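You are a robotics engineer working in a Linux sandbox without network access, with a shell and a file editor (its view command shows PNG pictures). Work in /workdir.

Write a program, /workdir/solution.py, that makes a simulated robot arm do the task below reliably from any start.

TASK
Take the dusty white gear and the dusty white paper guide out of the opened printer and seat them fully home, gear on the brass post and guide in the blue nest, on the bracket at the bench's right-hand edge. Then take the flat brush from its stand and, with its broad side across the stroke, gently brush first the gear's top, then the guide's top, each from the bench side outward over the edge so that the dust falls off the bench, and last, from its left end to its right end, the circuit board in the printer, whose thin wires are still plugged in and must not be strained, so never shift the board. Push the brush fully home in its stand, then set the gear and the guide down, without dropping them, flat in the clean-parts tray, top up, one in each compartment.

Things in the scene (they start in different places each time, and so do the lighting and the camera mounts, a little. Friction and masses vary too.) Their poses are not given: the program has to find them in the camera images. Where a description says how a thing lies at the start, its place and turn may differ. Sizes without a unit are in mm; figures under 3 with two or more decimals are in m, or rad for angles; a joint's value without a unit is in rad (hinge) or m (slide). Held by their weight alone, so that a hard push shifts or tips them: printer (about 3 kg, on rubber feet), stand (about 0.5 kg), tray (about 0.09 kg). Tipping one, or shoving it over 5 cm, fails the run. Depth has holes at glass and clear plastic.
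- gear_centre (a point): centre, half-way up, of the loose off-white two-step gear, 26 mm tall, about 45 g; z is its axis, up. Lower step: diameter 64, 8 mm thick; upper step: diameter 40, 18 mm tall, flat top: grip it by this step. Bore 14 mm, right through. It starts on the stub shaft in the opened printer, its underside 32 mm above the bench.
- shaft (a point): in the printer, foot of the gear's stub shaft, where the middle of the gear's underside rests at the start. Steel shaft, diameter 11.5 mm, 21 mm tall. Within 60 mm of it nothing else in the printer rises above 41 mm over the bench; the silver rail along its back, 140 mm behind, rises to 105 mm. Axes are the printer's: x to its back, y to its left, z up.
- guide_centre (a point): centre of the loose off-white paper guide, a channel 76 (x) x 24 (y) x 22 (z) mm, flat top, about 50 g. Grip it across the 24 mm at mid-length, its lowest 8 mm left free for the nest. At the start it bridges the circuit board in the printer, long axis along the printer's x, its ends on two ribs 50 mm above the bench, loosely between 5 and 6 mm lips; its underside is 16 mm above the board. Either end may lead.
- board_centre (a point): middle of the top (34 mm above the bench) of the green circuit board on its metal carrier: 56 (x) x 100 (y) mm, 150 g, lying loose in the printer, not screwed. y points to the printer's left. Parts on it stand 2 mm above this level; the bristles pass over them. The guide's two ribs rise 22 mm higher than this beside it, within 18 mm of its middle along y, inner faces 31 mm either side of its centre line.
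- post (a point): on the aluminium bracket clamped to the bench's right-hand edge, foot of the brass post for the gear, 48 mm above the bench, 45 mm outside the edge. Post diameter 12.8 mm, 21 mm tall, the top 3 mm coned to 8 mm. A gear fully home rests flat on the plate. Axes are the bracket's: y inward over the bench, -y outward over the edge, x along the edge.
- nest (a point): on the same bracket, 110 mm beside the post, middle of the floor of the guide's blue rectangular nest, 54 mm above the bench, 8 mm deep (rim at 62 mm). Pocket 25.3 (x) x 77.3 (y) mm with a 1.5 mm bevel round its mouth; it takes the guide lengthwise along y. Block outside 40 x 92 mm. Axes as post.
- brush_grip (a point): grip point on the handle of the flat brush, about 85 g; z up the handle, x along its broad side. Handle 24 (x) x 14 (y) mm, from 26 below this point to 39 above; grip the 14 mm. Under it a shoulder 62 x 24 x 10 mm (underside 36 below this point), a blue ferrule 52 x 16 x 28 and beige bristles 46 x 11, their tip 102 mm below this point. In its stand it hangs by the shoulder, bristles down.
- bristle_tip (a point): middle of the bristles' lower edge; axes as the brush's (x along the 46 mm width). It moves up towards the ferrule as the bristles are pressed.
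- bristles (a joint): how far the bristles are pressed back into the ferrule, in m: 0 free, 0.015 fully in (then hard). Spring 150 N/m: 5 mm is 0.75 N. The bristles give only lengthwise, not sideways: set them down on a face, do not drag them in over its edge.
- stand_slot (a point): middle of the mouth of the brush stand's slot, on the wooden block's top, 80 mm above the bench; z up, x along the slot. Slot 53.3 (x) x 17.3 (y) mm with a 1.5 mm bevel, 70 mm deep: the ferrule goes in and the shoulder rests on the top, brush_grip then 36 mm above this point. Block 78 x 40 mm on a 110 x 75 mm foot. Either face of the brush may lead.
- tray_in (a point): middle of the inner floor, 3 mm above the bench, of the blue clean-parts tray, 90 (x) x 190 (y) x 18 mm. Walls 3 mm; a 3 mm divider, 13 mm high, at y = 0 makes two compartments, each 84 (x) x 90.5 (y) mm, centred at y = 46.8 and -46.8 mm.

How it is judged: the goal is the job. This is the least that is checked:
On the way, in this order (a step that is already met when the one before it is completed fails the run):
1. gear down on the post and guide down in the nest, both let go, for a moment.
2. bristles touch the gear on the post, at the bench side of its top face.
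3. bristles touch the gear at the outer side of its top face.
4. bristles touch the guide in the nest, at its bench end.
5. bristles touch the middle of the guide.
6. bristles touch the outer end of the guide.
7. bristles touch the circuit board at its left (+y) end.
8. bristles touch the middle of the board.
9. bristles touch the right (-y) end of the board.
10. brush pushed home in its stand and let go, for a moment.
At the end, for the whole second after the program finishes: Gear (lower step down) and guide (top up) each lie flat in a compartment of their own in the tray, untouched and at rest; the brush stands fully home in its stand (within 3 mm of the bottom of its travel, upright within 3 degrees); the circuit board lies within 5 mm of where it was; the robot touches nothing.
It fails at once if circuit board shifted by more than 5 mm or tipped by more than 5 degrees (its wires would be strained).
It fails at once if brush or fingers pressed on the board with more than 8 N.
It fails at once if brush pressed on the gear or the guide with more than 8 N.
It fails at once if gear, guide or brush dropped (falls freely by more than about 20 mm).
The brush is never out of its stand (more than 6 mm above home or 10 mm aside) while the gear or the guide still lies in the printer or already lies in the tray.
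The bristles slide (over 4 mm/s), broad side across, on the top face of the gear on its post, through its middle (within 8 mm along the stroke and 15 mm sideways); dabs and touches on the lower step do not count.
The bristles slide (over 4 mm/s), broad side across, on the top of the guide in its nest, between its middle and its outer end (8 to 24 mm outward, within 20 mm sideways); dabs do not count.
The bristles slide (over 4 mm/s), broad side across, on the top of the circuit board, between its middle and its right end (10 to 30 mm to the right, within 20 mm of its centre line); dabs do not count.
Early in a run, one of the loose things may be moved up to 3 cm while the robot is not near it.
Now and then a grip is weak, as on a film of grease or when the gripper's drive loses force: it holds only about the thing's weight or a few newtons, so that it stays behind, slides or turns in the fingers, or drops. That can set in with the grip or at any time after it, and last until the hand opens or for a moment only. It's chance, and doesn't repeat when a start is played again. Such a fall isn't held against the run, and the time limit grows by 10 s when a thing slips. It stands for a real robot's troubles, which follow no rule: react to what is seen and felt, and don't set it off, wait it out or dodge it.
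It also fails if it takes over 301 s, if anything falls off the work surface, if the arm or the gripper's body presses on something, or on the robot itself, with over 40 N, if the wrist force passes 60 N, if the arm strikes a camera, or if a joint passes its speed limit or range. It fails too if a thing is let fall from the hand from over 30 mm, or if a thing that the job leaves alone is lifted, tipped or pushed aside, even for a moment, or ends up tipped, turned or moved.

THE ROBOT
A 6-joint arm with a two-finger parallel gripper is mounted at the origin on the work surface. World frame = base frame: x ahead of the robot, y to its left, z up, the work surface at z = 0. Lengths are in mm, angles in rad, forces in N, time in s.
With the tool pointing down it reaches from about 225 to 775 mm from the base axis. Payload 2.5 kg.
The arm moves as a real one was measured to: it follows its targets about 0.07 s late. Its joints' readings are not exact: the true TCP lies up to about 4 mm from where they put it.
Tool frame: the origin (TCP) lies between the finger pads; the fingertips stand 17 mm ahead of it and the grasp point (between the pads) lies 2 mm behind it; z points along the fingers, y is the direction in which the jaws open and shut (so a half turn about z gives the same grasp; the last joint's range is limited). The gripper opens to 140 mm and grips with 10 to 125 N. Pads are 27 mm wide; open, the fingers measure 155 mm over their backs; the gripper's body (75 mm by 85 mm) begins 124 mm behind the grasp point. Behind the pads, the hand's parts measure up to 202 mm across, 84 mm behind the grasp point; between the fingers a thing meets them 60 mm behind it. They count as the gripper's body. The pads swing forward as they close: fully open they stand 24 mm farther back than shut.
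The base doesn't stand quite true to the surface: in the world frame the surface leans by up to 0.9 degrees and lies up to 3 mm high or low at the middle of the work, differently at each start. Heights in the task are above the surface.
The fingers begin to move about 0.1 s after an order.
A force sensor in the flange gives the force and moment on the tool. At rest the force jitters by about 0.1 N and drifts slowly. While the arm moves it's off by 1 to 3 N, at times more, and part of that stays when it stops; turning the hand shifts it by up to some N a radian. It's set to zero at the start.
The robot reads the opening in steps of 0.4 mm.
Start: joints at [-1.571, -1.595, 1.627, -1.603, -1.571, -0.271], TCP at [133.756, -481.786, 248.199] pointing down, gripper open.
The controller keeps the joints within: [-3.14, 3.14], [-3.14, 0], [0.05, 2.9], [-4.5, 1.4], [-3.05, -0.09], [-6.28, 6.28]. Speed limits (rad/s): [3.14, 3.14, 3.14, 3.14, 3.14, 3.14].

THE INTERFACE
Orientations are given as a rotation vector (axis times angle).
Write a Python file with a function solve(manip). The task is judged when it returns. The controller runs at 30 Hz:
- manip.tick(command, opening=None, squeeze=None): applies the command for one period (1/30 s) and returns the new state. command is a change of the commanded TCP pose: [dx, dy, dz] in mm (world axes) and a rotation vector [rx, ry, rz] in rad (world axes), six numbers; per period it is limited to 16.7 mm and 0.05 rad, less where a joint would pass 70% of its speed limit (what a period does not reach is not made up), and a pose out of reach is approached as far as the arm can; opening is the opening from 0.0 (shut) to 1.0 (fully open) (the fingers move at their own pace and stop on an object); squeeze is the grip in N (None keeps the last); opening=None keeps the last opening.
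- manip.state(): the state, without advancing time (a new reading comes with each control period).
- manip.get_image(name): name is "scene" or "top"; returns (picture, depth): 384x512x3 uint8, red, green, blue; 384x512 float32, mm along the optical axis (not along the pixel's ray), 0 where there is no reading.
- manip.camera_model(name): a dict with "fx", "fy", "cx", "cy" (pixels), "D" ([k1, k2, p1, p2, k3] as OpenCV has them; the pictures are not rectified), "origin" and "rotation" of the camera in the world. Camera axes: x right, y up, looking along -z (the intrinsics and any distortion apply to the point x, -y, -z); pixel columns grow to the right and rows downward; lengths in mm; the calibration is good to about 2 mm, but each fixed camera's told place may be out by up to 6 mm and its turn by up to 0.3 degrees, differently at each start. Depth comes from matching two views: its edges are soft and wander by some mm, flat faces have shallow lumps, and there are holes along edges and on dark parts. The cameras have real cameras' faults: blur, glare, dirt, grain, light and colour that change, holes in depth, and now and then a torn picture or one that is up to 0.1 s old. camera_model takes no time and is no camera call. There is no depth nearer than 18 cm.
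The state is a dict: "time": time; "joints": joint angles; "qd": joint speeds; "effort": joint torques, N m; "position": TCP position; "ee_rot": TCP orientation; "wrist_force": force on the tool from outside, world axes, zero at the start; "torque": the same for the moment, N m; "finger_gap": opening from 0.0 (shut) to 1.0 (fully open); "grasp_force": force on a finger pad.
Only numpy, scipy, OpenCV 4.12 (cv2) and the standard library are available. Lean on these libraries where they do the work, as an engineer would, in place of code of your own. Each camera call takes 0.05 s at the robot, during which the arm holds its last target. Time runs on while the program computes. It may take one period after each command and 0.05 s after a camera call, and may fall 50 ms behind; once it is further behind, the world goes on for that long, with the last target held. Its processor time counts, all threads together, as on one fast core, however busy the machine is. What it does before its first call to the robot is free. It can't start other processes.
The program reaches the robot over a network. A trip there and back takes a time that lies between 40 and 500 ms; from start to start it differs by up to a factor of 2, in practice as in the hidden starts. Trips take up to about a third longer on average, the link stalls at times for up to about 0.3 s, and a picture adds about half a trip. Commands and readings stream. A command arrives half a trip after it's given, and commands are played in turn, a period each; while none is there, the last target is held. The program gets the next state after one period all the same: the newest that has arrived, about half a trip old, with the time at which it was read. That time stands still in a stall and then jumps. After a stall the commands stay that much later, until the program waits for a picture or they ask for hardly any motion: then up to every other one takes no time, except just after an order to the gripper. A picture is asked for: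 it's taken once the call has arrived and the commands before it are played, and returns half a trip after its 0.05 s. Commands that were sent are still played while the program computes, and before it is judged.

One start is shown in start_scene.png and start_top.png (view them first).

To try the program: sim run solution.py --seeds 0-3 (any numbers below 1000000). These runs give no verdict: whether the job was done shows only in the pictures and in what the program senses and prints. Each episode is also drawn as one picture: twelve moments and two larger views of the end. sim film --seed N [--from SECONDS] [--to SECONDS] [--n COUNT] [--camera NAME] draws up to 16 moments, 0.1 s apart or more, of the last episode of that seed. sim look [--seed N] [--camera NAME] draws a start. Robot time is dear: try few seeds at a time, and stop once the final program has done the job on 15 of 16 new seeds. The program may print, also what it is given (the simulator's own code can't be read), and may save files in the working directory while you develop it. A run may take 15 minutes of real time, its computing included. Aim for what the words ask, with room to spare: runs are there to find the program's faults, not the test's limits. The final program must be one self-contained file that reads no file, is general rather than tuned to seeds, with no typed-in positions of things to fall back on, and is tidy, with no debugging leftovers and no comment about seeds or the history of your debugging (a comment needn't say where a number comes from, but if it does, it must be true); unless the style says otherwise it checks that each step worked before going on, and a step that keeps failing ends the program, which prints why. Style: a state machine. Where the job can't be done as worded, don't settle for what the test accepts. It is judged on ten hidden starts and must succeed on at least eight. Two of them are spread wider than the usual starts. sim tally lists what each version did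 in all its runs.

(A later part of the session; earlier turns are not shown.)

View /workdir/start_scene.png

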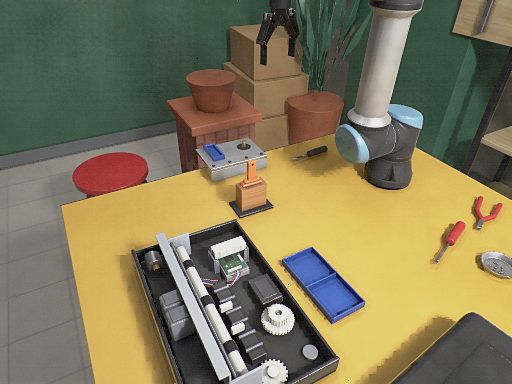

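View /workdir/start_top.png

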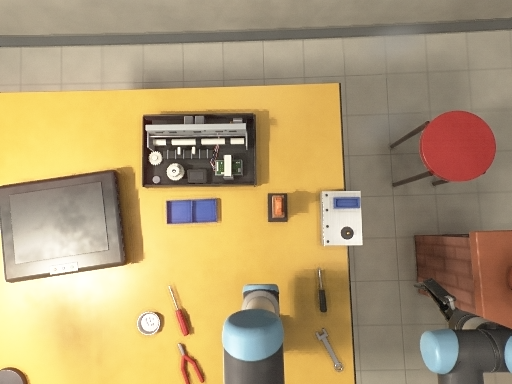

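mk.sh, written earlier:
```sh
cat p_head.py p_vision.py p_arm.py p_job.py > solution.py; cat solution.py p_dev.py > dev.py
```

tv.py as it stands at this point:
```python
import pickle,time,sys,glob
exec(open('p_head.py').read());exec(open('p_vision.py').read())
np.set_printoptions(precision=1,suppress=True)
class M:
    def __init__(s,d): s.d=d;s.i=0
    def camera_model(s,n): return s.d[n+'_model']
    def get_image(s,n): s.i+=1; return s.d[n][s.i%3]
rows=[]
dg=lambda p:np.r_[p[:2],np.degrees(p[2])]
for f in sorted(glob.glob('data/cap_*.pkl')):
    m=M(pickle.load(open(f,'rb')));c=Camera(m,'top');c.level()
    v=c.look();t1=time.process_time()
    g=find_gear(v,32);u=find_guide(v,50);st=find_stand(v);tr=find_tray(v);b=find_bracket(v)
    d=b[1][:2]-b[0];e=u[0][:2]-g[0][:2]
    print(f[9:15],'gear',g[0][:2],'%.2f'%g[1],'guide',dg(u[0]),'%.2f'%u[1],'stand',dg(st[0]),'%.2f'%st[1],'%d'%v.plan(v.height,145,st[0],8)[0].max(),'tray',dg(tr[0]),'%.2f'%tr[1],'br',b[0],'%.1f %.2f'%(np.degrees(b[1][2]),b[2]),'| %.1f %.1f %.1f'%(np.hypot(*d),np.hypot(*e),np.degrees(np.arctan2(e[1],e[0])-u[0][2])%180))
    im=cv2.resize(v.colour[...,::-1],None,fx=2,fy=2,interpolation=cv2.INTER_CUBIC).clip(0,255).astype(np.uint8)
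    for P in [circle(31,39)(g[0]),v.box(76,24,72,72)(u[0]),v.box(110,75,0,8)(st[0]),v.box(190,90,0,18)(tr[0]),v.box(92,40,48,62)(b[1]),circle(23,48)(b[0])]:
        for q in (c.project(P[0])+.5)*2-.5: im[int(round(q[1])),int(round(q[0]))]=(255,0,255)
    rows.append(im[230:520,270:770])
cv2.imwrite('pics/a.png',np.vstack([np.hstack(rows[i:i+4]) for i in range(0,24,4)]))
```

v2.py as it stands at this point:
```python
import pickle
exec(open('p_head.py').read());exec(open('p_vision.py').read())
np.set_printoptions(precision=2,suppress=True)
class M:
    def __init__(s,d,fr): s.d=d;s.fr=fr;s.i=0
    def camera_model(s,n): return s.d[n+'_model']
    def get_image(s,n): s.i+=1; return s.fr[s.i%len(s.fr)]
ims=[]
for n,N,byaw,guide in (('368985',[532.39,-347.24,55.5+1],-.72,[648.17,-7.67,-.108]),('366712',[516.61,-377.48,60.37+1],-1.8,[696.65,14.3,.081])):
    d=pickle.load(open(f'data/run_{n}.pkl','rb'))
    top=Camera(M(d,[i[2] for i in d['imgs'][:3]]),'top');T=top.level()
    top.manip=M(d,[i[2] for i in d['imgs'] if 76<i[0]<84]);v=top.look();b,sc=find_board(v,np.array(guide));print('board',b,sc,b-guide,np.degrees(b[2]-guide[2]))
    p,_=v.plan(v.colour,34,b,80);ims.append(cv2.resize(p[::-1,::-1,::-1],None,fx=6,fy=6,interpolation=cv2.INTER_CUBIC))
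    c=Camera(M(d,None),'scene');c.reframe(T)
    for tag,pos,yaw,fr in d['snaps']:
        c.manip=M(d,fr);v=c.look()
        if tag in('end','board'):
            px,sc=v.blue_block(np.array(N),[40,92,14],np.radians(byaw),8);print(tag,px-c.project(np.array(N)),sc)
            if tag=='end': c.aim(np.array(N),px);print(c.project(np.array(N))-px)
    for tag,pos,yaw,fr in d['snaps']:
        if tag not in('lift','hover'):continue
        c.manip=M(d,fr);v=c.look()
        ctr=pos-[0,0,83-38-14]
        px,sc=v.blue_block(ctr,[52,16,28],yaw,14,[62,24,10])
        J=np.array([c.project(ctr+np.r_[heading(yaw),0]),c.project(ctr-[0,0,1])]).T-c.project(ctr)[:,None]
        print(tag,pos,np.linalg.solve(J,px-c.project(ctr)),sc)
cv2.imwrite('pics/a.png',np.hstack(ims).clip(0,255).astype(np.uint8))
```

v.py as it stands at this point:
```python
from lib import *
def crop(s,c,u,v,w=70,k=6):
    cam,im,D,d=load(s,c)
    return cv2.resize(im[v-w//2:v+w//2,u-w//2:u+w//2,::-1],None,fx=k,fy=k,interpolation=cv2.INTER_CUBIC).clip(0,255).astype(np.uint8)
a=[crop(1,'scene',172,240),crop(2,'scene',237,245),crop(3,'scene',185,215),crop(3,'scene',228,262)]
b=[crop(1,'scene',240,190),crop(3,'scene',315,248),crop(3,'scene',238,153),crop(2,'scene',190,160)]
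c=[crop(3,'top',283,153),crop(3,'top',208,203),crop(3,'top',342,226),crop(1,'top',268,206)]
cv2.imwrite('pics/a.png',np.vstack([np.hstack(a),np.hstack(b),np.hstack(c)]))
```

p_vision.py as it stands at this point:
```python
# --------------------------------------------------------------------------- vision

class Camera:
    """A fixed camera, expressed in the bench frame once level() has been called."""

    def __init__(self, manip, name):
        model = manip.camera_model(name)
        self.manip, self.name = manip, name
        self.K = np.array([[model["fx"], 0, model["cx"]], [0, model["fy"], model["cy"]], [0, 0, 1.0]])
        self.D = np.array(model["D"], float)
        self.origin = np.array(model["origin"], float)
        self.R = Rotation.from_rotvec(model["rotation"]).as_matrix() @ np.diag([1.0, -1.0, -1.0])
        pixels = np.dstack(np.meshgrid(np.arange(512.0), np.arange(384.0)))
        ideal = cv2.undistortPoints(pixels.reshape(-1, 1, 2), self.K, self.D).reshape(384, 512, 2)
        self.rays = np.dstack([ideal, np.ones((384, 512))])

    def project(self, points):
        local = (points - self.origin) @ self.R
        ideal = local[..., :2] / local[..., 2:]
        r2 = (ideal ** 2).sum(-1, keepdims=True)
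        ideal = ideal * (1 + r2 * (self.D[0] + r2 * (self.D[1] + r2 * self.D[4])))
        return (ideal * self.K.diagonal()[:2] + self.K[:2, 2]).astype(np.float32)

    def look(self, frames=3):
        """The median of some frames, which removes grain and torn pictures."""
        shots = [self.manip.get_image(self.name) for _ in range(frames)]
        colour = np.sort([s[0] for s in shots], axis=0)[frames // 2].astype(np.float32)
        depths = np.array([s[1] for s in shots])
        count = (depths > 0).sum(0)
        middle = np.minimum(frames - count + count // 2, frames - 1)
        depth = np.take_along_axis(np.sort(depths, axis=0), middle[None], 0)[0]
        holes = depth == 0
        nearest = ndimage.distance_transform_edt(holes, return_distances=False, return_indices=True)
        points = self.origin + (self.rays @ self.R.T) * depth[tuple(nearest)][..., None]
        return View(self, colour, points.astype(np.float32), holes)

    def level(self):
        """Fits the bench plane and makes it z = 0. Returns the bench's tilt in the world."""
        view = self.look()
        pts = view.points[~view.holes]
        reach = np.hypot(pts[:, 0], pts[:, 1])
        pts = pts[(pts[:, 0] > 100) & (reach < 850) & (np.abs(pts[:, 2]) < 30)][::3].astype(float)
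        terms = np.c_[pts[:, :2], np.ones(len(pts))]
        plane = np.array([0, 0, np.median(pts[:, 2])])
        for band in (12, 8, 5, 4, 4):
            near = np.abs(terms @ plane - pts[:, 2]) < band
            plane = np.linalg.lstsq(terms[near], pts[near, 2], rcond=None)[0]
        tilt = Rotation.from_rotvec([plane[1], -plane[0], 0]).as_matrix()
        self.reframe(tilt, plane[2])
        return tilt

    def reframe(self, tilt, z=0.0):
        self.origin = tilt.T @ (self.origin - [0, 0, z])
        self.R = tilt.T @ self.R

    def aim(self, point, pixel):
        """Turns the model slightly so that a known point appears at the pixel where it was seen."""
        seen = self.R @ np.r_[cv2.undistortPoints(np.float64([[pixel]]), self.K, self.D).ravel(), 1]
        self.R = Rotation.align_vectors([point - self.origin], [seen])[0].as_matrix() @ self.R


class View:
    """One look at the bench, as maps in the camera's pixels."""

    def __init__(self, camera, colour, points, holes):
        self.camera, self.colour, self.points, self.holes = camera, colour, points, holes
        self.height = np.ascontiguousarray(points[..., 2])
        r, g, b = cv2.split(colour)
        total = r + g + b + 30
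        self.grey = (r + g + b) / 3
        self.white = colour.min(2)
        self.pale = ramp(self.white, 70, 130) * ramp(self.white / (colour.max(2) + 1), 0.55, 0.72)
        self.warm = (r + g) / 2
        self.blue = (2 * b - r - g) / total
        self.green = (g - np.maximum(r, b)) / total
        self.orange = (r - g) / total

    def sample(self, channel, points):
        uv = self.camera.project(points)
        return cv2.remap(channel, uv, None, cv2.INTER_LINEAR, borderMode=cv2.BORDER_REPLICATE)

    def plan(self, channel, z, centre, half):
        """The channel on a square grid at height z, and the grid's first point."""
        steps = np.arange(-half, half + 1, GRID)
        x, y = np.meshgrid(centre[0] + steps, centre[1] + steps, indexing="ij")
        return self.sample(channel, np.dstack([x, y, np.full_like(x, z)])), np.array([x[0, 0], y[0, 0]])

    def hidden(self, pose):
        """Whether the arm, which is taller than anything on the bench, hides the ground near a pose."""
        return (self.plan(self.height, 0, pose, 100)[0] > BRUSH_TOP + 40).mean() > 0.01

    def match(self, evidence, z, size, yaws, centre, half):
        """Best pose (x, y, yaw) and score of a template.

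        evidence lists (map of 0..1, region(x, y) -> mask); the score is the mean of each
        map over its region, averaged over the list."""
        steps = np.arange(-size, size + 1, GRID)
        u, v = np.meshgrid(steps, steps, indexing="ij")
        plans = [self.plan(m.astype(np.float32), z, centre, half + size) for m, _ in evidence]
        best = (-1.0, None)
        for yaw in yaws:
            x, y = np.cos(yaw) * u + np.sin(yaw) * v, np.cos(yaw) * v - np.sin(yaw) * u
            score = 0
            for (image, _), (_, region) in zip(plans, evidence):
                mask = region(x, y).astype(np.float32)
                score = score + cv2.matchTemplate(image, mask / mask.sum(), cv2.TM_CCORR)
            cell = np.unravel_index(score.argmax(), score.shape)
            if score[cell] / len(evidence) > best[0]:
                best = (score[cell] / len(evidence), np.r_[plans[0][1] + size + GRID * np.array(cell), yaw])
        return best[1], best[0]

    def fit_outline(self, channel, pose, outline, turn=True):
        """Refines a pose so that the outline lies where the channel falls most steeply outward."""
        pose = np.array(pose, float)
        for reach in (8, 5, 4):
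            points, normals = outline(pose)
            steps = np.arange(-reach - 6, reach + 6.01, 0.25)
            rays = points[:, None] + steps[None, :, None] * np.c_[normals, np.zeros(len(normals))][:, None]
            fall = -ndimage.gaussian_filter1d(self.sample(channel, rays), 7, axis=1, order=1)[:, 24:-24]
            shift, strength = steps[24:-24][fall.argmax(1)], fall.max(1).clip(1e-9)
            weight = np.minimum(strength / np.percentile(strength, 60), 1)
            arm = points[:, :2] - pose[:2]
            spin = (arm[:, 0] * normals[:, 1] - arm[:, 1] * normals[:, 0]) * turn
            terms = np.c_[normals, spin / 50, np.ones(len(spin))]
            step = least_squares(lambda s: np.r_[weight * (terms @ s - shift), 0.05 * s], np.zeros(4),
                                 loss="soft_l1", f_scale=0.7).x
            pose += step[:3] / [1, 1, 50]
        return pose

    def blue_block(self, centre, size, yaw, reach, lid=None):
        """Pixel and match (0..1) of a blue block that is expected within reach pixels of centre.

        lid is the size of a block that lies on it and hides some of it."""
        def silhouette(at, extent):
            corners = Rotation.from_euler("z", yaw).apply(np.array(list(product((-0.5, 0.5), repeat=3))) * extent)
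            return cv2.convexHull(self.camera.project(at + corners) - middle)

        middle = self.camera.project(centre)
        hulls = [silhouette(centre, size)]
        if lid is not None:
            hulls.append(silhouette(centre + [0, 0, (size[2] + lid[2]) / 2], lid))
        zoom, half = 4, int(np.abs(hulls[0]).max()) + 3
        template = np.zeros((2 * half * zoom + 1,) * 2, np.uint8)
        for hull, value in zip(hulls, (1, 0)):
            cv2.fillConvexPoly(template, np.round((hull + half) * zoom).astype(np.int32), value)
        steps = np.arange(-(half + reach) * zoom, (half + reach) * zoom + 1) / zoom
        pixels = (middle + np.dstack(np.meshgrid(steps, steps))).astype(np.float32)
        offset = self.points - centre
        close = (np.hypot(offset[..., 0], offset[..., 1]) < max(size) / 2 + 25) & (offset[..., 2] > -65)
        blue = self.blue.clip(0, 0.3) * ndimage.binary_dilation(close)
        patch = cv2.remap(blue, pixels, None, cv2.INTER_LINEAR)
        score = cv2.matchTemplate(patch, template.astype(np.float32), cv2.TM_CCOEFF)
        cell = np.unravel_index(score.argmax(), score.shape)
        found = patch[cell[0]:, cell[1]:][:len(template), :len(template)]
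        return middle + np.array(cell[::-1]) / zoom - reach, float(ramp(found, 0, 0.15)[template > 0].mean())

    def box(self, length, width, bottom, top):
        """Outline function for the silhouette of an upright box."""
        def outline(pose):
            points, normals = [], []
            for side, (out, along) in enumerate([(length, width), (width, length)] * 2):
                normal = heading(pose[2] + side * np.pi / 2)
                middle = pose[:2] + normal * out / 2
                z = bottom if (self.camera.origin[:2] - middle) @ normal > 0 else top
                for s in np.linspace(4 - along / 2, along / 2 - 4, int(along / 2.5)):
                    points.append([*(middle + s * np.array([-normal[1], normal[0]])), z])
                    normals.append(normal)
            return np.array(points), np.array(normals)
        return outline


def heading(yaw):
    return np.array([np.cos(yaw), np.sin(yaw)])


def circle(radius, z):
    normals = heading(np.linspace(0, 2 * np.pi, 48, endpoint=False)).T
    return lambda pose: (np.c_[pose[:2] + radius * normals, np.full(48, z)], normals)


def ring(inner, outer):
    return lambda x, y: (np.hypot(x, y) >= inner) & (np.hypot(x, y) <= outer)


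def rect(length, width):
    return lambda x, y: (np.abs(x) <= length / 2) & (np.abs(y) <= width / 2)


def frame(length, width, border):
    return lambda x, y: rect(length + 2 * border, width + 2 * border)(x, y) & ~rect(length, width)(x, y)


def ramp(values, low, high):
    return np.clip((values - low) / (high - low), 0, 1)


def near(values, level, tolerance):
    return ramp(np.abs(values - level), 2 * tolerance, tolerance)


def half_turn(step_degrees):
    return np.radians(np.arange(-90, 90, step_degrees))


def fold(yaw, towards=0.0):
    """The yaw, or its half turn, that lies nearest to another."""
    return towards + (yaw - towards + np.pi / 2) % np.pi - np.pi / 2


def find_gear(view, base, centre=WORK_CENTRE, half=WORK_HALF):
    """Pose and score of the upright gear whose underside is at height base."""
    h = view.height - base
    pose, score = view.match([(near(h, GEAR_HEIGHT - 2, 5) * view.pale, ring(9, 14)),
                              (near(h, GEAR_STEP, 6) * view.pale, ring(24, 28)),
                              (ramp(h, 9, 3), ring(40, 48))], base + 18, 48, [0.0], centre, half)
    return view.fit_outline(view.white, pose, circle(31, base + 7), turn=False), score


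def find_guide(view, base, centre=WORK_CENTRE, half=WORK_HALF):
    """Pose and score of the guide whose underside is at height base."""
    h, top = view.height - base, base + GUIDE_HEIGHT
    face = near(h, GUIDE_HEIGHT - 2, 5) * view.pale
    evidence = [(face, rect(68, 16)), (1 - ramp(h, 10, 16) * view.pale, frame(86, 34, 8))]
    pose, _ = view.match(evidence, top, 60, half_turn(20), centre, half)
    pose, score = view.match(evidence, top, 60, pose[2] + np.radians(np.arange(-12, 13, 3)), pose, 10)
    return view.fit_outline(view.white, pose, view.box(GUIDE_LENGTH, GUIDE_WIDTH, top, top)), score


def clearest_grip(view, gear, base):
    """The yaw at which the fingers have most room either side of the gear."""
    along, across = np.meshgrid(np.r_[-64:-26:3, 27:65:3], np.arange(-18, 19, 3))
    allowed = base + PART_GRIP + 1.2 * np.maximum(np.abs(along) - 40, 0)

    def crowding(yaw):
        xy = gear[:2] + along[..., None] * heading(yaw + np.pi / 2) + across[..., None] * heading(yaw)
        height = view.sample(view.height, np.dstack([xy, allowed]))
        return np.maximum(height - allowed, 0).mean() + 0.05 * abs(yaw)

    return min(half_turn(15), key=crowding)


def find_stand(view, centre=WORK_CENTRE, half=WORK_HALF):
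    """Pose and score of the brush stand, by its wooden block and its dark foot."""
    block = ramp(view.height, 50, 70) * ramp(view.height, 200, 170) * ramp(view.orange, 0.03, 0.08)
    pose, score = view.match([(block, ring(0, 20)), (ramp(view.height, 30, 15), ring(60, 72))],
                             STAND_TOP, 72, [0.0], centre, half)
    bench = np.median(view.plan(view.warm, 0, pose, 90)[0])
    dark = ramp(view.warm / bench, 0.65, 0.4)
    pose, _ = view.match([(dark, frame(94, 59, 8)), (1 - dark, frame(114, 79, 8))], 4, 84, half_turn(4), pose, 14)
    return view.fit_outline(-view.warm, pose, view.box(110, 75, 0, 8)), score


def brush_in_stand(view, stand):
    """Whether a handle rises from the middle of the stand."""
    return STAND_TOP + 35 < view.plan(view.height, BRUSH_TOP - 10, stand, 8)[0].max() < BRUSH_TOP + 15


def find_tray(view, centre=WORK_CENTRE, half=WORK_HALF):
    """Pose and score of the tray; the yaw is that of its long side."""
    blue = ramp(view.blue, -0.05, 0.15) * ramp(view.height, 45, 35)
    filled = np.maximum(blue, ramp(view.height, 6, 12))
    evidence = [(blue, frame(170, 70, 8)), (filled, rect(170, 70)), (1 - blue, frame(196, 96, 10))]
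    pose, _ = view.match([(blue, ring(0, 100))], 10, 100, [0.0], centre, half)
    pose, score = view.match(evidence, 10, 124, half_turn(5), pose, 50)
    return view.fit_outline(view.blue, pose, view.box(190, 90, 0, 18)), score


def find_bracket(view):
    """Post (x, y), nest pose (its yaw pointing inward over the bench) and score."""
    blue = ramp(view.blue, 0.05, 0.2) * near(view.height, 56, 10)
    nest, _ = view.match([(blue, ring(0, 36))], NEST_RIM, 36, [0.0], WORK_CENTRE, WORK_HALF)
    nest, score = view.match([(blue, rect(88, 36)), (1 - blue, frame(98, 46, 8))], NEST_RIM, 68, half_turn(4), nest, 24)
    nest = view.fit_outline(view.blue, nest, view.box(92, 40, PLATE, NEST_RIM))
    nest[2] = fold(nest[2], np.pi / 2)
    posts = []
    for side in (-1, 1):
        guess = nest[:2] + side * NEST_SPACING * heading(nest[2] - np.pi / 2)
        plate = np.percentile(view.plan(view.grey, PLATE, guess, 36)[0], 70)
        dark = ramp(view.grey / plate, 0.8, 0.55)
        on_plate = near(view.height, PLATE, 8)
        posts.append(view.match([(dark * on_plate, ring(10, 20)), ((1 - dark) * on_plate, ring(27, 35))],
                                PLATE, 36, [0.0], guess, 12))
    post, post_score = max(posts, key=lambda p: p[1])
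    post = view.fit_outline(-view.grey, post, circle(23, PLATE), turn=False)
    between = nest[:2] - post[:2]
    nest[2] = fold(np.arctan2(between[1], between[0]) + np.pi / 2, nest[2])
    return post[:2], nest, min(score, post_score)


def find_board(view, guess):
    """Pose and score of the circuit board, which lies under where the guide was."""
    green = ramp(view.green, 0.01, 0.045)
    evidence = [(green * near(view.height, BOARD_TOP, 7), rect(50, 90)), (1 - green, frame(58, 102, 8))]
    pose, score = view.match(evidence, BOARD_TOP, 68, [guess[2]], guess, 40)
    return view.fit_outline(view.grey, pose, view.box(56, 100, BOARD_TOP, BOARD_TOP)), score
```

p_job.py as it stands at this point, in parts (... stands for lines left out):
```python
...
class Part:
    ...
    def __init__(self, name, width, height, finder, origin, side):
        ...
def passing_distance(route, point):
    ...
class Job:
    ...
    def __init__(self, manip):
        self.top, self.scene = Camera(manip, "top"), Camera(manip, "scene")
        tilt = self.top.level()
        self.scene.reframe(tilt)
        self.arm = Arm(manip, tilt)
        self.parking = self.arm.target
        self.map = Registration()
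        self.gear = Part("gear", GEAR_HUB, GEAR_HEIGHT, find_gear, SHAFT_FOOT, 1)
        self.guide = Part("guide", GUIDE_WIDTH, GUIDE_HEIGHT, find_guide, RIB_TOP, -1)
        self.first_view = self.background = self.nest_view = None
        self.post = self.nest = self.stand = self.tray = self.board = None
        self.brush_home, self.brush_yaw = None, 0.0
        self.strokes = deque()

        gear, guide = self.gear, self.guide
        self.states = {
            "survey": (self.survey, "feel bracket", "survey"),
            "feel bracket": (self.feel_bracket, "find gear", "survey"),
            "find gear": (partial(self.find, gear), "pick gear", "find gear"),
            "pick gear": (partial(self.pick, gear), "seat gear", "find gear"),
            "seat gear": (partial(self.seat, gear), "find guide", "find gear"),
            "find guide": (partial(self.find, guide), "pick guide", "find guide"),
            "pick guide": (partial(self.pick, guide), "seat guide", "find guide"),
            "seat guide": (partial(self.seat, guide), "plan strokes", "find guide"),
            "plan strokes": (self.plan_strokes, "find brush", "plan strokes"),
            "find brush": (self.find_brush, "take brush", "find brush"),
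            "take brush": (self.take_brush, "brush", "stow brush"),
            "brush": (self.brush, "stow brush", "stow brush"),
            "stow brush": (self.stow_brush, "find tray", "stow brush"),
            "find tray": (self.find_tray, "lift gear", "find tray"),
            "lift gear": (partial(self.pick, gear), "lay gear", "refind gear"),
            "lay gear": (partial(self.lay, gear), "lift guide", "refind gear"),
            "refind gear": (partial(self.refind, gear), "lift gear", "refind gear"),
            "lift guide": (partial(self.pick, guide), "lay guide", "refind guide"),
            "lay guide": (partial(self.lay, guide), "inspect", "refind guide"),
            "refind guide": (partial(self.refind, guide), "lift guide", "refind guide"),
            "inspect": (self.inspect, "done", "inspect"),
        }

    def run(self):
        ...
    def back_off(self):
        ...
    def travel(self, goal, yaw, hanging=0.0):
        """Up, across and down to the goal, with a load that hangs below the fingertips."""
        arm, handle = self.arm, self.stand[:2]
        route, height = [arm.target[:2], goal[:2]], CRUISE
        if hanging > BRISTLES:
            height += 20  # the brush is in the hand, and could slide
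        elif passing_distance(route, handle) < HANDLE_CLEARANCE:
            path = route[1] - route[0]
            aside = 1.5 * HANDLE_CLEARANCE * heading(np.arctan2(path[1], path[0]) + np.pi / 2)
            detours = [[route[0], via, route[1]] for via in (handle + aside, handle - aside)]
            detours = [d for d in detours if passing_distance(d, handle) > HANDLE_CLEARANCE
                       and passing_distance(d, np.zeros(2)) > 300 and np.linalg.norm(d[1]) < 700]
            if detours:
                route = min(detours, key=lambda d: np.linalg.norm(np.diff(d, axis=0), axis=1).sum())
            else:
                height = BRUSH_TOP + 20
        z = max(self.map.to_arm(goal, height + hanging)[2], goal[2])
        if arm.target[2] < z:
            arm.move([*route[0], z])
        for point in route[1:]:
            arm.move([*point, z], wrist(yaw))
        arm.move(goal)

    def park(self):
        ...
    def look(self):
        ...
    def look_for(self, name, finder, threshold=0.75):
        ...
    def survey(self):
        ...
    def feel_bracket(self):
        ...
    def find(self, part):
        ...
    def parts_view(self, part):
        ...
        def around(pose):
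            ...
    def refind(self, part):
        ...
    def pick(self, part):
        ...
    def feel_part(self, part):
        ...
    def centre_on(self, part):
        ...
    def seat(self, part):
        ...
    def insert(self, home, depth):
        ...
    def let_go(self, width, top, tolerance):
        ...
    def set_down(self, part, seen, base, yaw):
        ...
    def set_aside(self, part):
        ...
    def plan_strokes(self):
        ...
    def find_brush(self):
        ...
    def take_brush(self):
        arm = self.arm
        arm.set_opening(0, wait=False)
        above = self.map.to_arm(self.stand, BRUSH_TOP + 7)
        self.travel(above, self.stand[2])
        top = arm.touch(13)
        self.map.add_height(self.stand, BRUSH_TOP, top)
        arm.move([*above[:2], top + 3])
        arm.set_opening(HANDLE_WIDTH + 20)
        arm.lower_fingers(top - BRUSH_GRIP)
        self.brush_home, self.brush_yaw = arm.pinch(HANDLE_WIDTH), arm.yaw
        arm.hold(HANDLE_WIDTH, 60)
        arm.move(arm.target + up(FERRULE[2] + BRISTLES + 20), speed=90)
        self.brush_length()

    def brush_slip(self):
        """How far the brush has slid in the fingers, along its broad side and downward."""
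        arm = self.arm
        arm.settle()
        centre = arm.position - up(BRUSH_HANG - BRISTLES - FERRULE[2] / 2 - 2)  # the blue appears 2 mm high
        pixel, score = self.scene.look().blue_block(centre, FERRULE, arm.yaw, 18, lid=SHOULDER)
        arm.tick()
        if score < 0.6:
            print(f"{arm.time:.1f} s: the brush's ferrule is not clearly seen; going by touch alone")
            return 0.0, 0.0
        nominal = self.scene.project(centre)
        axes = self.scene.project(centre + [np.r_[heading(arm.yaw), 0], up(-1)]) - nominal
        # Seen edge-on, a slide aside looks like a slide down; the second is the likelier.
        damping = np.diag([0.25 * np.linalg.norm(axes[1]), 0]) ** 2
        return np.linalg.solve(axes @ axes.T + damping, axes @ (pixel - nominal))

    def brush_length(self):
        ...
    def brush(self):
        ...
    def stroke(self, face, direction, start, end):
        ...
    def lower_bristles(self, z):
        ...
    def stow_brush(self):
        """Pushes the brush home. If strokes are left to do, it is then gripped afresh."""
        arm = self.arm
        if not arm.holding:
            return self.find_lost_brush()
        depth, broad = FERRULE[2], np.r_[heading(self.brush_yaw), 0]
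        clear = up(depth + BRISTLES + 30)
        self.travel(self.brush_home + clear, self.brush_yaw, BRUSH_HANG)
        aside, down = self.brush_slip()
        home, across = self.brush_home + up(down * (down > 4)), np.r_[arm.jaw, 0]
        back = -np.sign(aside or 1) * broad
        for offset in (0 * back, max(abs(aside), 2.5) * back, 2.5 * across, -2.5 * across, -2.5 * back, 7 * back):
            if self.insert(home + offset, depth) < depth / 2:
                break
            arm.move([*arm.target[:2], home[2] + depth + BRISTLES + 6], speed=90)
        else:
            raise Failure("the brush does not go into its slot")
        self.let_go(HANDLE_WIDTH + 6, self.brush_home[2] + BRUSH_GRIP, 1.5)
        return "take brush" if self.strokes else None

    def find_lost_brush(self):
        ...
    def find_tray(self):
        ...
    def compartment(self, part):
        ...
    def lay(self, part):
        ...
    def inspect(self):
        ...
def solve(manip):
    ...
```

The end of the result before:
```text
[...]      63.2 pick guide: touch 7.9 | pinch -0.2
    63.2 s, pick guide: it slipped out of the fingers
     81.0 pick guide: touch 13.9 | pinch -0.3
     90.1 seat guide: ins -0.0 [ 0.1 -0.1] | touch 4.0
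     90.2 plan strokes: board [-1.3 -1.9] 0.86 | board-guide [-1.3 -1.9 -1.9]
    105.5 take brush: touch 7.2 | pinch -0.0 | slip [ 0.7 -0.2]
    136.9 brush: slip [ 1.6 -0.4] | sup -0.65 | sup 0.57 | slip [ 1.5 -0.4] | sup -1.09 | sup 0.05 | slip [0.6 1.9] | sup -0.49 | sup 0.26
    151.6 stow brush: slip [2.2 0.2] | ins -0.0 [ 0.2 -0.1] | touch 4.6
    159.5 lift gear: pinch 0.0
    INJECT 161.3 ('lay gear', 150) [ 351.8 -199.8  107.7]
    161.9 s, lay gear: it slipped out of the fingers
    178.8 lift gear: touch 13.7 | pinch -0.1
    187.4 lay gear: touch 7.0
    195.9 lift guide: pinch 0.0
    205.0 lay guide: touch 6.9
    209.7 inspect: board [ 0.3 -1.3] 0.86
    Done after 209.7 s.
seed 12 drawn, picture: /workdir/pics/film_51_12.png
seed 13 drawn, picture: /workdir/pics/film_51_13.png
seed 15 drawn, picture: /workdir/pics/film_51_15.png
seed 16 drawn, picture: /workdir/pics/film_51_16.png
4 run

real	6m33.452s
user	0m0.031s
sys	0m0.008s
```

```bash
cd /workdir; cat > v3.py <<'E'
import pickle
exec(open('p_head.py').read());exec(open('p_vision.py').read())
np.set_printoptions(precision=2,suppress=True)
class M:
    def __init__(s,d,fr): s.d=d;s.fr=fr;s.i=0
    def camera_model(s,n): return s.d[n+'_model']
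    def get_image(s,n): s.i+=1; f=s.fr[s.i%len(s.fr)]; return f[0],f[1].astype(np.float32)
def view(n,cam,t0,t1):
    d=pickle.load(open(f'data/run_{n}.pkl','rb'));fr=[i[2] for i in d['imgs'] if i[1]==cam and t0<i[0]<t1][:3]
    c=Camera(M(d,fr),cam)
    if cam=='top':c.level()
    return c.look()
if __name__=='__main__':
    out=[]
    for n,cam,t0,t1,p in((358484,'scene',116,118,[414,150,130]),(396416,'top',68,76,[660,-200,20]),(355211,'top',48,54,[600,80,40])):
        v=view(n,cam,t0,t1);u,w=v.camera.project(np.array(p,float)).astype(int)
        a=cv2.resize(v.colour[w-45:w+45,u-45:u+45,::-1].astype(np.uint8),None,fx=6,fy=6,interpolation=cv2.INTER_CUBIC)
        b=cv2.resize(cv2.applyColorMap(np.clip(v.height[w-45:w+45,u-45:u+45]*(1 if cam=='scene' else 2.5),0,255).astype(np.uint8),cv2.COLORMAP_TURBO),None,fx=6,fy=6,interpolation=0)
        out.append(np.vstack([a,b]))
    cv2.imwrite('pics/a.png',np.hstack(out))
E
python3 v3.py
```

View /workdir/pics/a.png

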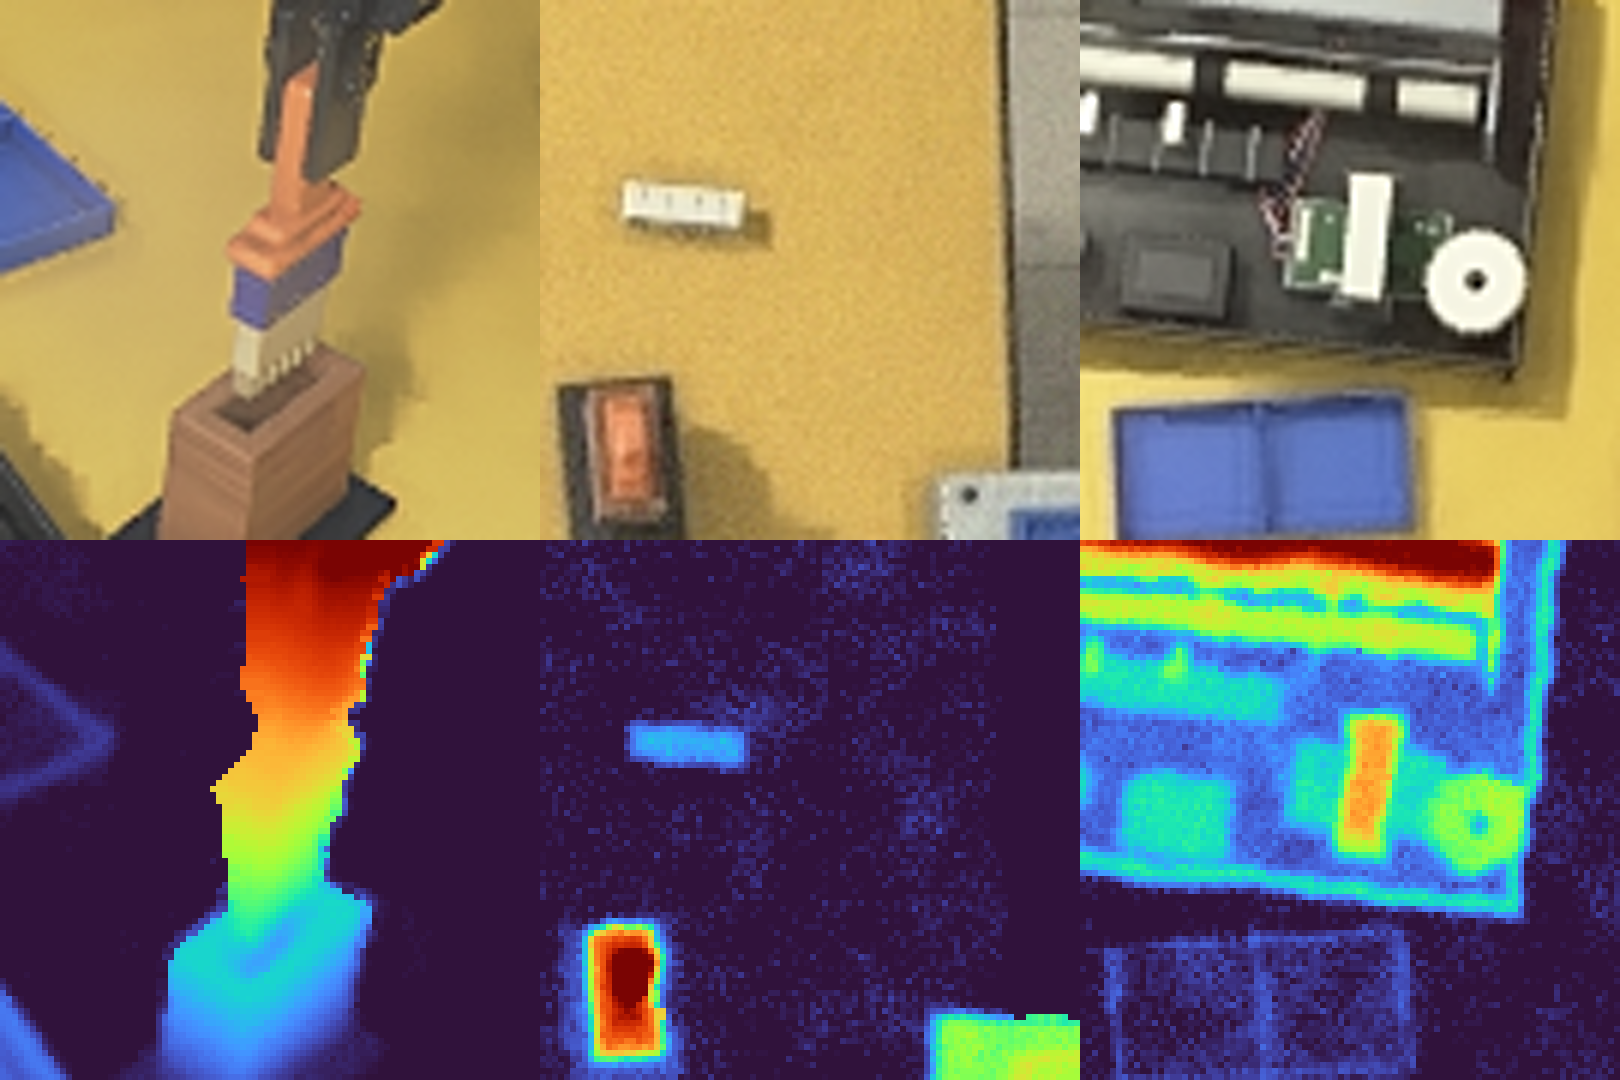

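```bash
cd /workdir; python3 - <<'E'
def rep(s,a,b):
    assert s.count(a)==1,(s.count(a),a)
    return s.replace(a,b)
def between(s,a,b,new):
    i=s.index(a);j=s.index(b,i);return s[:i]+new+s[j:]
s=open('p_vision.py').read()
s=rep(s,"blue = self.blue.clip(0, 0.3) * ndimage.binary_dilation(close)","""close = ndimage.binary_dilation(close)
        # Haze and coloured light shift all colours, so blue is taken relative to the bluest nearby.
        bluest = np.percentile(self.blue[close], 97) if close.any() else 1.0
        blue = (ramp(self.blue, min(bluest - 0.25, 0), bluest) * close).astype(np.float32)""")
s=between(s,"        found = patch[cell","\n    def box",'''        found = patch[cell[0]:, cell[1]:][:len(template), :len(template)]
        match = cv2.matchTemplate(found, template.astype(np.float32), cv2.TM_CCOEFF_NORMED).item()
        return middle + np.array(cell[::-1]) / zoom - reach, match * (bluest > 0)
''')
open('p_vision.py','w').write(s)
s=open('p_job.py').read()
s=rep(s,"arm.move([*point, z], wrist(yaw))","arm.move([*point, z], wrist(yaw), speed=220 if arm.holding else 350)")
s=rep(s,'''        self.strokes = deque()
''','''        self.slip = np.zeros(2)
        self.strokes = deque()
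''')
s=rep(s,'''        arm.hold(HANDLE_WIDTH, 60)
''','''        self.slip = np.zeros(2)
        arm.hold(HANDLE_WIDTH, 60)
''')
s=rep(s,'''going by touch alone")
            return 0.0, 0.0''','''going by touch alone")
            return self.slip''')
s=rep(s,"        return np.linalg.solve(axes @ axes.T + damping, axes @ (pixel - nominal))","        self.slip = np.linalg.solve(axes @ axes.T + damping, axes @ (pixel - nominal))\n        return self.slip")
s=rep(s,"if self.insert(home + offset, depth) < depth / 2:","if self.insert(home + offset, depth) < depth - 6:  # the ferrule is in the slot")
open('p_job.py','w').write(s)
E
cat > v4.py <<'E'
from v3 import *
import glob
for f in sorted(glob.glob('data/run_*.pkl')):
    d=pickle.load(open(f,'rb'))
    if 'snaps' in d: continue
    sc=[i for i in d['imgs'] if i[1]=='scene' and i[0]>20];T=np.array([l[0]['time'] for l in d['log']]);out=[]
    for k in range(0,len(sc)-2,3):
        c=Camera(M(d,[i[2] for i in sc[k:k+3]]),'scene');v=c.look();st=d['log'][np.searchsorted(T,sc[k][0])][0]
        yaw=Rotation.from_rotvec(st['ee_rot']).as_euler('xyz')[2];ctr=st['position']-[0,0,17+29]
        px,s=v.blue_block(ctr,FERRULE,yaw,18,SHOULDER);out.append('%s %.2f'%(px-c.project(ctr),s))
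    print(f[9:15],' '.join(out))
for f in sorted(glob.glob('data/cap_*.pkl')):
    d=pickle.load(open(f,'rb'));t=Camera(M(d,d['top']),'top');Tl=t.level();_,n,_=find_bracket(t.look())
    c=Camera(M(d,d['scene']),'scene');c.reframe(Tl);ctr=np.r_[n[:2],55];px,s=c.look().blue_block(ctr,(92,40,14),n[2],8);print(px-c.project(ctr),round(s,2),end='; ')
E
python3 v4.py
```

```text
350780 [ 0.25 -1.5 ] 0.92 [-0.5 -0.5] 0.94 [-0.5 -0.5] 0.95 [ 0.75 -1.  ] 0.97 [ 0.25 -1.5 ] 0.93
355211 
358484 [-1.    8.25] 0.79 [0. 6.] 0.95 [-1.    8.25] 0.74 [-1.    8.25] 0.76 [-1.    8.25] 0.75 [-1.    8.25] 0.75
363293 [ 2.   -2.25] 0.89 [ 0.25 -1.  ] 0.91 [ 1. -1.] 0.96 [ 1.25 -1.25] 0.92 [ 2.  -2.5] 0.91
364950 [0.25 3.  ] 0.89 [0.5  2.75] 0.95 [0.5  2.75] 0.94 [0.5  3.25] 0.95 [-0.25  3.25] 0.91
373675 [0.5 1.5] 0.93 [0.  1.5] 0.94 [0.  1.5] 0.94 [1.   1.75] 0.94 [0.25 1.75] 0.92
374191 [2.75 0.  ] 0.94 [1.25 1.  ] 0.94 [1.25 1.  ] 0.93 [2.75 0.5 ] 0.95 [2.75 0.  ] 0.94
389622 [-0.75 -0.25] 0.95 [-0.5 -0.5] 0.93 [-0.75 -0.25] 0.93 [-1.5  0.5] 0.95 [-1.  0.] 0.95
396416 
400843 [2.   0.75] 0.93 [0.75 0.5 ] 0.93 [0.75 0.5 ] 0.94 [1.   0.75] 0.95 [2.25 0.75] 0.94
401602 [-1.25 -0.25] 0.93 [-2.  0.] 0.91 [-1.25 -0.25] 0.92 [-0.75  0.25] 0.93 [-1.5  0. ] 0.94
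[2.75 1.75] 0.93; [2.75 3.75] 0.93; [-1.5   1.75] 0.93; [0.75 1.75] 0.94; [1.75 2.75] 0.95; [-1.25  1.  ] 0.94; [-2.  0.] 0.93; [-1.5   0.25] 0.91; [2.25 0.5 ] 0.94; [-1.25 -1.5 ] 0.93; [-0.25  3.  ] 0.95; [2.75 1.75] 0.92; [0.75 0.5 ] 0.94; [-0.25 -1.5 ] 0.94; [-1.25  2.  ] 0.85; [1.75 0.  ] 0.91; [2.5 0. ] 0.92; [-3.5  0. ] 0.93; [-0.25 -0.25] 0.92; [-2.5   2.75] 0.93; [ 1.5  -1.75] 0.93; [ 1.5  -3.75] 0.94; [ 0.5  -1.75] 0.93; [-0.75 -0.75] 0.93;
```

```bash
cd /workdir; rm data/run_*; sh mk.sh; time sim run dev.py --seeds 17-24 | grep -v -e "feel bracket" -e "plan strokes" -e drawn
```

```text
seed 17: ran (178.95 s, 4.12 s of it while the program computed)
  peaks (forces smoothed over 0.04 s; joint_speed as a share of its limit): {'wrist_N': 17.85, 'joint_speed': 0.45}
  printed:
    run_385048
     42.1 pick gear: touch 8.2 | pinch 2.0 | pinch -0.7
     53.8 seat gear: ins 0.3 [ 0.1 -0.1] | touch 3.8
     63.4 pick guide: touch 7.7 | pinch -0.0
     72.1 seat guide: ins 0.3 [ 0.2 -0.2] | touch 3.6
     87.3 take brush: touch 7.7 | pinch -0.0 | slip [-3.4  1.6]
    124.3 brush: slip [-0.8  0.2] | sup -0.05 | sup 0.68 | slip [0.1 0.8] | sup -0.89 | sup -0.04 | slip [-1.4  2.2] | sup -0.72 | sup 0.57
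    137.8 stow brush: slip [-1.2  1.7] | ins 0.0 [ 0.1 -0. ] | touch 4.6
    148.2 lift gear: pinch -0.1
    157.1 lay gear: touch 6.8
    163.9 lift guide: pinch 0.0
    172.3 lay guide: touch 6.8
    175.7 inspect: board [0. 0.] 0.89
    Done after 175.7 s.
seed 18: ran (181.24 s, 3.79 s of it while the program computed)
  peaks (forces smoothed over 0.04 s; joint_speed as a share of its limit): {'wrist_N': 20.52, 'joint_speed': 0.47}
  printed:
    run_356162
     42.9 pick gear: touch 9.5 | pinch 0.1 | pinch -2.9
     54.3 seat gear: ins 0.5 [ 0.3 -0.2] | touch 3.7
     64.2 pick guide: touch 7.9 | pinch 0.0
     73.5 seat guide: ins 0.1 [0.2 0.1] | touch 3.8
     89.2 take brush: touch 7.4 | pinch 0.2 | slip [-0.2  1.4]
    125.4 brush: slip [ 0.8 -0.2] | sup -0.03 | sup 0.77 | slip [-0.1 -0.8] | sup -0.47 | sup 0.55 | slip [0.6 0.5] | sup -0.84 | sup 0.26
    139.4 stow brush: slip [-0.2  1.4] | ins -0.0 [0.2 0.1] | touch 4.6
    149.0 lift gear: pinch -0.1
    158.9 lay gear: touch 6.7
    165.5 lift guide: pinch 0.1
    174.2 lay guide: touch 6.7
    177.9 inspect: board [-0.1  0.1] 0.91
    Done after 177.9 s.
seed 19: ran (175.16 s, 4.67 s of it while the program computed)
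  peaks (forces smoothed over 0.04 s; joint_speed as a share of its limit): {'wrist_N': 17.99, 'joint_speed': 0.5}
  printed:
    run_374096
     41.8 pick gear: touch 9.0 | pinch 3.8 | pinch -0.3
     53.1 seat gear: ins 0.3 [ 0.1 -0.2] | touch 3.7
     62.9 pick guide: touch 7.9 | pinch 0.0
     71.7 seat guide: ins 0.1 [ 0.1 -0.1] | touch 3.8
     85.8 take brush: touch 7.1 | pinch -0.0 | slip [-1.1 -0.4]
    118.6 brush: slip [ 0.8 -1.1] | sup -0.23 | sup 0.61 | slip [ 0.8 -0.2] | sup -0.49 | sup 0.36 | slip [-3.8  1.5] | sup -0.71 | sup 0.74
    131.6 stow brush: slip [ 0.  -0.8] | ins -0.0 [ 0.1 -0.3] | touch 4.5
    139.3 lift gear: pinch -0.1
    150.4 lay gear: touch 7.1
    157.7 lift guide: pinch 0.0
    167.5 lay guide: touch 7.0
    171.9 inspect: board [-0.1  0.2] 0.88
    Done after 171.9 s.
seed 20: ran (220.22 s, 4.35 s of it while the program computed)
  peaks (forces smoothed over 0.04 s; joint_speed as a share of its limit): {'wrist_N': 19.31, 'joint_speed': 0.47}
  printed:
    run_372331
     42.6 pick gear: touch 5.6 | pinch 1.5 | pinch -0.3
     54.3 seat gear: ins -3.0 [ 0.1 -0.1] | touch 4.0
     63.6 pick guide: touch 7.9 | pinch -0.0
     84.8 seat guide: ins 7.0 [ 0.3 -0.1] | ins 7.5 [ 0.3 -0.2] | ins 7.2 [ 0.4 -0.1] | touch 7.0
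    84.8 s, seat guide: it does not go in; set aside to be gripped afresh
    101.8 pick guide: touch 14.1 | pinch 0.0
    109.3 seat guide: ins -0.0 [ 0.1 -0.1] | touch 3.9
    124.3 take brush: touch 7.3 | pinch -0.0 | slip [0.  0.8]
    158.2 brush: slip [0.1 0.8] | sup -0.63 | sup 0.46 | slip [0.1 0.8] | sup -0.52 | sup 0.71 | slip [ 0.6 -0.3] | sup -0.28 | sup 0.82
    171.4 stow brush: slip [0.  0.8] | ins -0.0 [ 0.2 -0.1] | touch 4.6
    179.6 lift gear: pinch -0.0
    191.7 lay gear: touch 7.2
    200.0 lift guide: pinch -0.0
    212.1 lay guide: touch 7.0
    216.9 inspect: board [-0.  0.] 0.92
    Done after 216.9 s.
seed 21: ran (184.77 s, 3.65 s of it while the program computed)
  peaks (forces smoothed over 0.04 s; joint_speed as a share of its limit): {'wrist_N': 18.43, 'joint_speed': 0.52}
  printed:
    run_399591
     41.6 pick gear: touch 10.2 | pinch 0.1 | pinch 0.0
     53.4 seat gear: ins 0.4 [ 0.3 -0.3] | touch 3.6
     63.3 pick guide: touch 8.0 | pinch -0.0
     72.7 seat guide: ins -0.2 [ 0.3 -0.2] | touch 4.0
    85.4 s: the grip feels weak, gripping again
     90.2 take brush: touch 6.6 | pinch -0.0 | pinch -0.0 | slip [ 0.8 -0.3]
    124.4 brush: slip [1.5 0.4] | sup -0.44 | sup 0.42 | slip [0. 0.] | sup -0.78 | sup 0.86 | slip [-1.2 -1.7] | sup -0.41 | sup 0.36
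    138.7 stow brush: slip [0.8 0.5] | ins -0.0 [ 0.2 -0.1] | touch 4.6
    146.9 lift gear: pinch -0.1
    158.3 lay gear: touch 6.8
    165.9 lift guide: pinch 0.0
    176.9 lay guide: touch 6.7
    181.4 inspect: board [0. 0.] 0.88
    Done after 181.4 s.
seed 22: ran (221.2 s, 3.8 s of it while the program computed)
  peaks (forces smoothed over 0.04 s; joint_speed as a share of its limit): {'wrist_N': 18.96, 'joint_speed': 0.55}
  printed:
    run_363126
     44.2 pick gear: touch 8.4 | pinch 0.4 | pinch 0.6
     55.8 seat gear: ins 0.5 [-0.  -0.1] | touch 3.7
     65.4 pick guide: touch 8.1 | pinch -0.0
     86.7 seat guide: ins 7.5 [ 0.3 -0.2] | ins 7.1 [ 0.1 -0.2] | ins 7.6 [ 0.4 -0.3] | touch 6.7
    86.7 s, seat guide: it does not go in; set aside to be gripped afresh
    102.0 pick guide: touch 13.7 | pinch 0.1
    110.9 seat guide: ins -2.2 [ 0.3 -0.3] | touch 3.9
    129.0 take brush: touch 7.3 | pinch 0.1 | slip [-3.2  0. ]
    165.5 brush: slip [ 1.6 -1.3] | sup -0.45 | sup 0.06 | slip [ 0.7 -1. ] | sup -0.57 | sup 0.30 | slip [-0.5  1. ] | sup -0.44 | sup 0.43
    181.2 stow brush: slip [-2.6  0.4] | ins -0.0 [0.3 0.1] | touch 4.5
    191.5 lift gear: pinch -0.1
    200.4 lay gear: touch 6.8
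    206.6 lift guide: pinch 0.0
    214.7 lay guide: touch 6.9
    218.0 inspect: board [ 0. -0.] 0.91
    Done after 218.0 s.
seed 23: ran (179.78 s, 3.34 s of it while the program computed)
  peaks (forces smoothed over 0.04 s; joint_speed as a share of its limit): {'wrist_N': 18.59, 'joint_speed': 0.44}
  printed:
    run_367252
     41.0 pick gear: touch 8.0 | pinch 0.1 | pinch -0.1
     52.8 seat gear: ins 0.2 [ 0.3 -0.3] | touch 3.8
     62.2 pick guide: touch 7.9 | pinch 0.0
     71.4 seat guide: ins -0.1 [ 0.1 -0.5] | touch 4.0
     87.0 take brush: touch 6.9 | pinch -0.2 | slip [-2.   0.3]
    121.4 brush: slip [0. 0.] | sup -0.17 | sup 0.82 | slip [0.1 0.8] | sup -0.68 | sup 0.42 | slip [-3.2  1.2] | sup -0.53 | sup 0.38
    134.3 stow brush: slip [-1.3  0.2] | ins -0.0 [ 0.3 -0.1] | touch 4.5
    142.5 lift gear: pinch -0.1
    153.8 lay gear: touch 7.0
    161.6 lift guide: pinch 0.0
    171.6 lay guide: touch 6.9
    176.9 inspect: board [ 0. -0.] 0.75
    Done after 176.9 s.
seed 24: ran (223.12 s, 3.05 s of it while the program computed)
  peaks (forces smoothed over 0.04 s; joint_speed as a share of its limit): {'wrist_N': 19.13, 'joint_speed': 0.48}
  printed:
    run_361518
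     42.0 pick gear: touch 8.7 | pinch 1.8 | pinch -1.4
     54.1 seat gear: ins 0.3 [-0.5 -0.2] | touch 3.9
    63.2 s: the grip feels weak, gripping again
     66.5 pick guide: touch 7.6 | pinch -0.3 | pinch -0.2
     75.7 seat guide: ins 0.3 [0.2 0. ] | touch 3.7
     91.7 take brush: touch 8.0 | pinch 0.0 | slip [-3.7  2.4]
    96.8 s, brush: the grip on the brush has gone weak
    119.0 stow brush: slip [-4.2  2.4] | ins -3.0 [-0. -0.] | touch 4.5
    130.1 take brush: touch 7.1 | pinch 0.0 | slip [-3.7  2.4]
    167.1 brush: slip [ 1.7 -0.3] | sup -1.01 | sup -0.34 | slip [ 1.5 -0.3] | sup -0.61 | sup 0.36 | slip [-0.3  2.9] | sup -1.11 | sup 0.06
    183.1 stow brush: slip [-3.6  2.4] | ins -0.0 [0.1 0.1] | touch 4.6
    192.9 lift gear: pinch -0.1
    202.1 lay gear: touch 6.9
    208.3 lift guide: pinch 0.0
    216.5 lay guide: touch 7.0
    219.9 inspect: board [ 0.1 -0. ] 0.89
    Done after 219.9 s.
8 run

real	17m14.158s
user	0m0.061s
sys	0m0.014s
```

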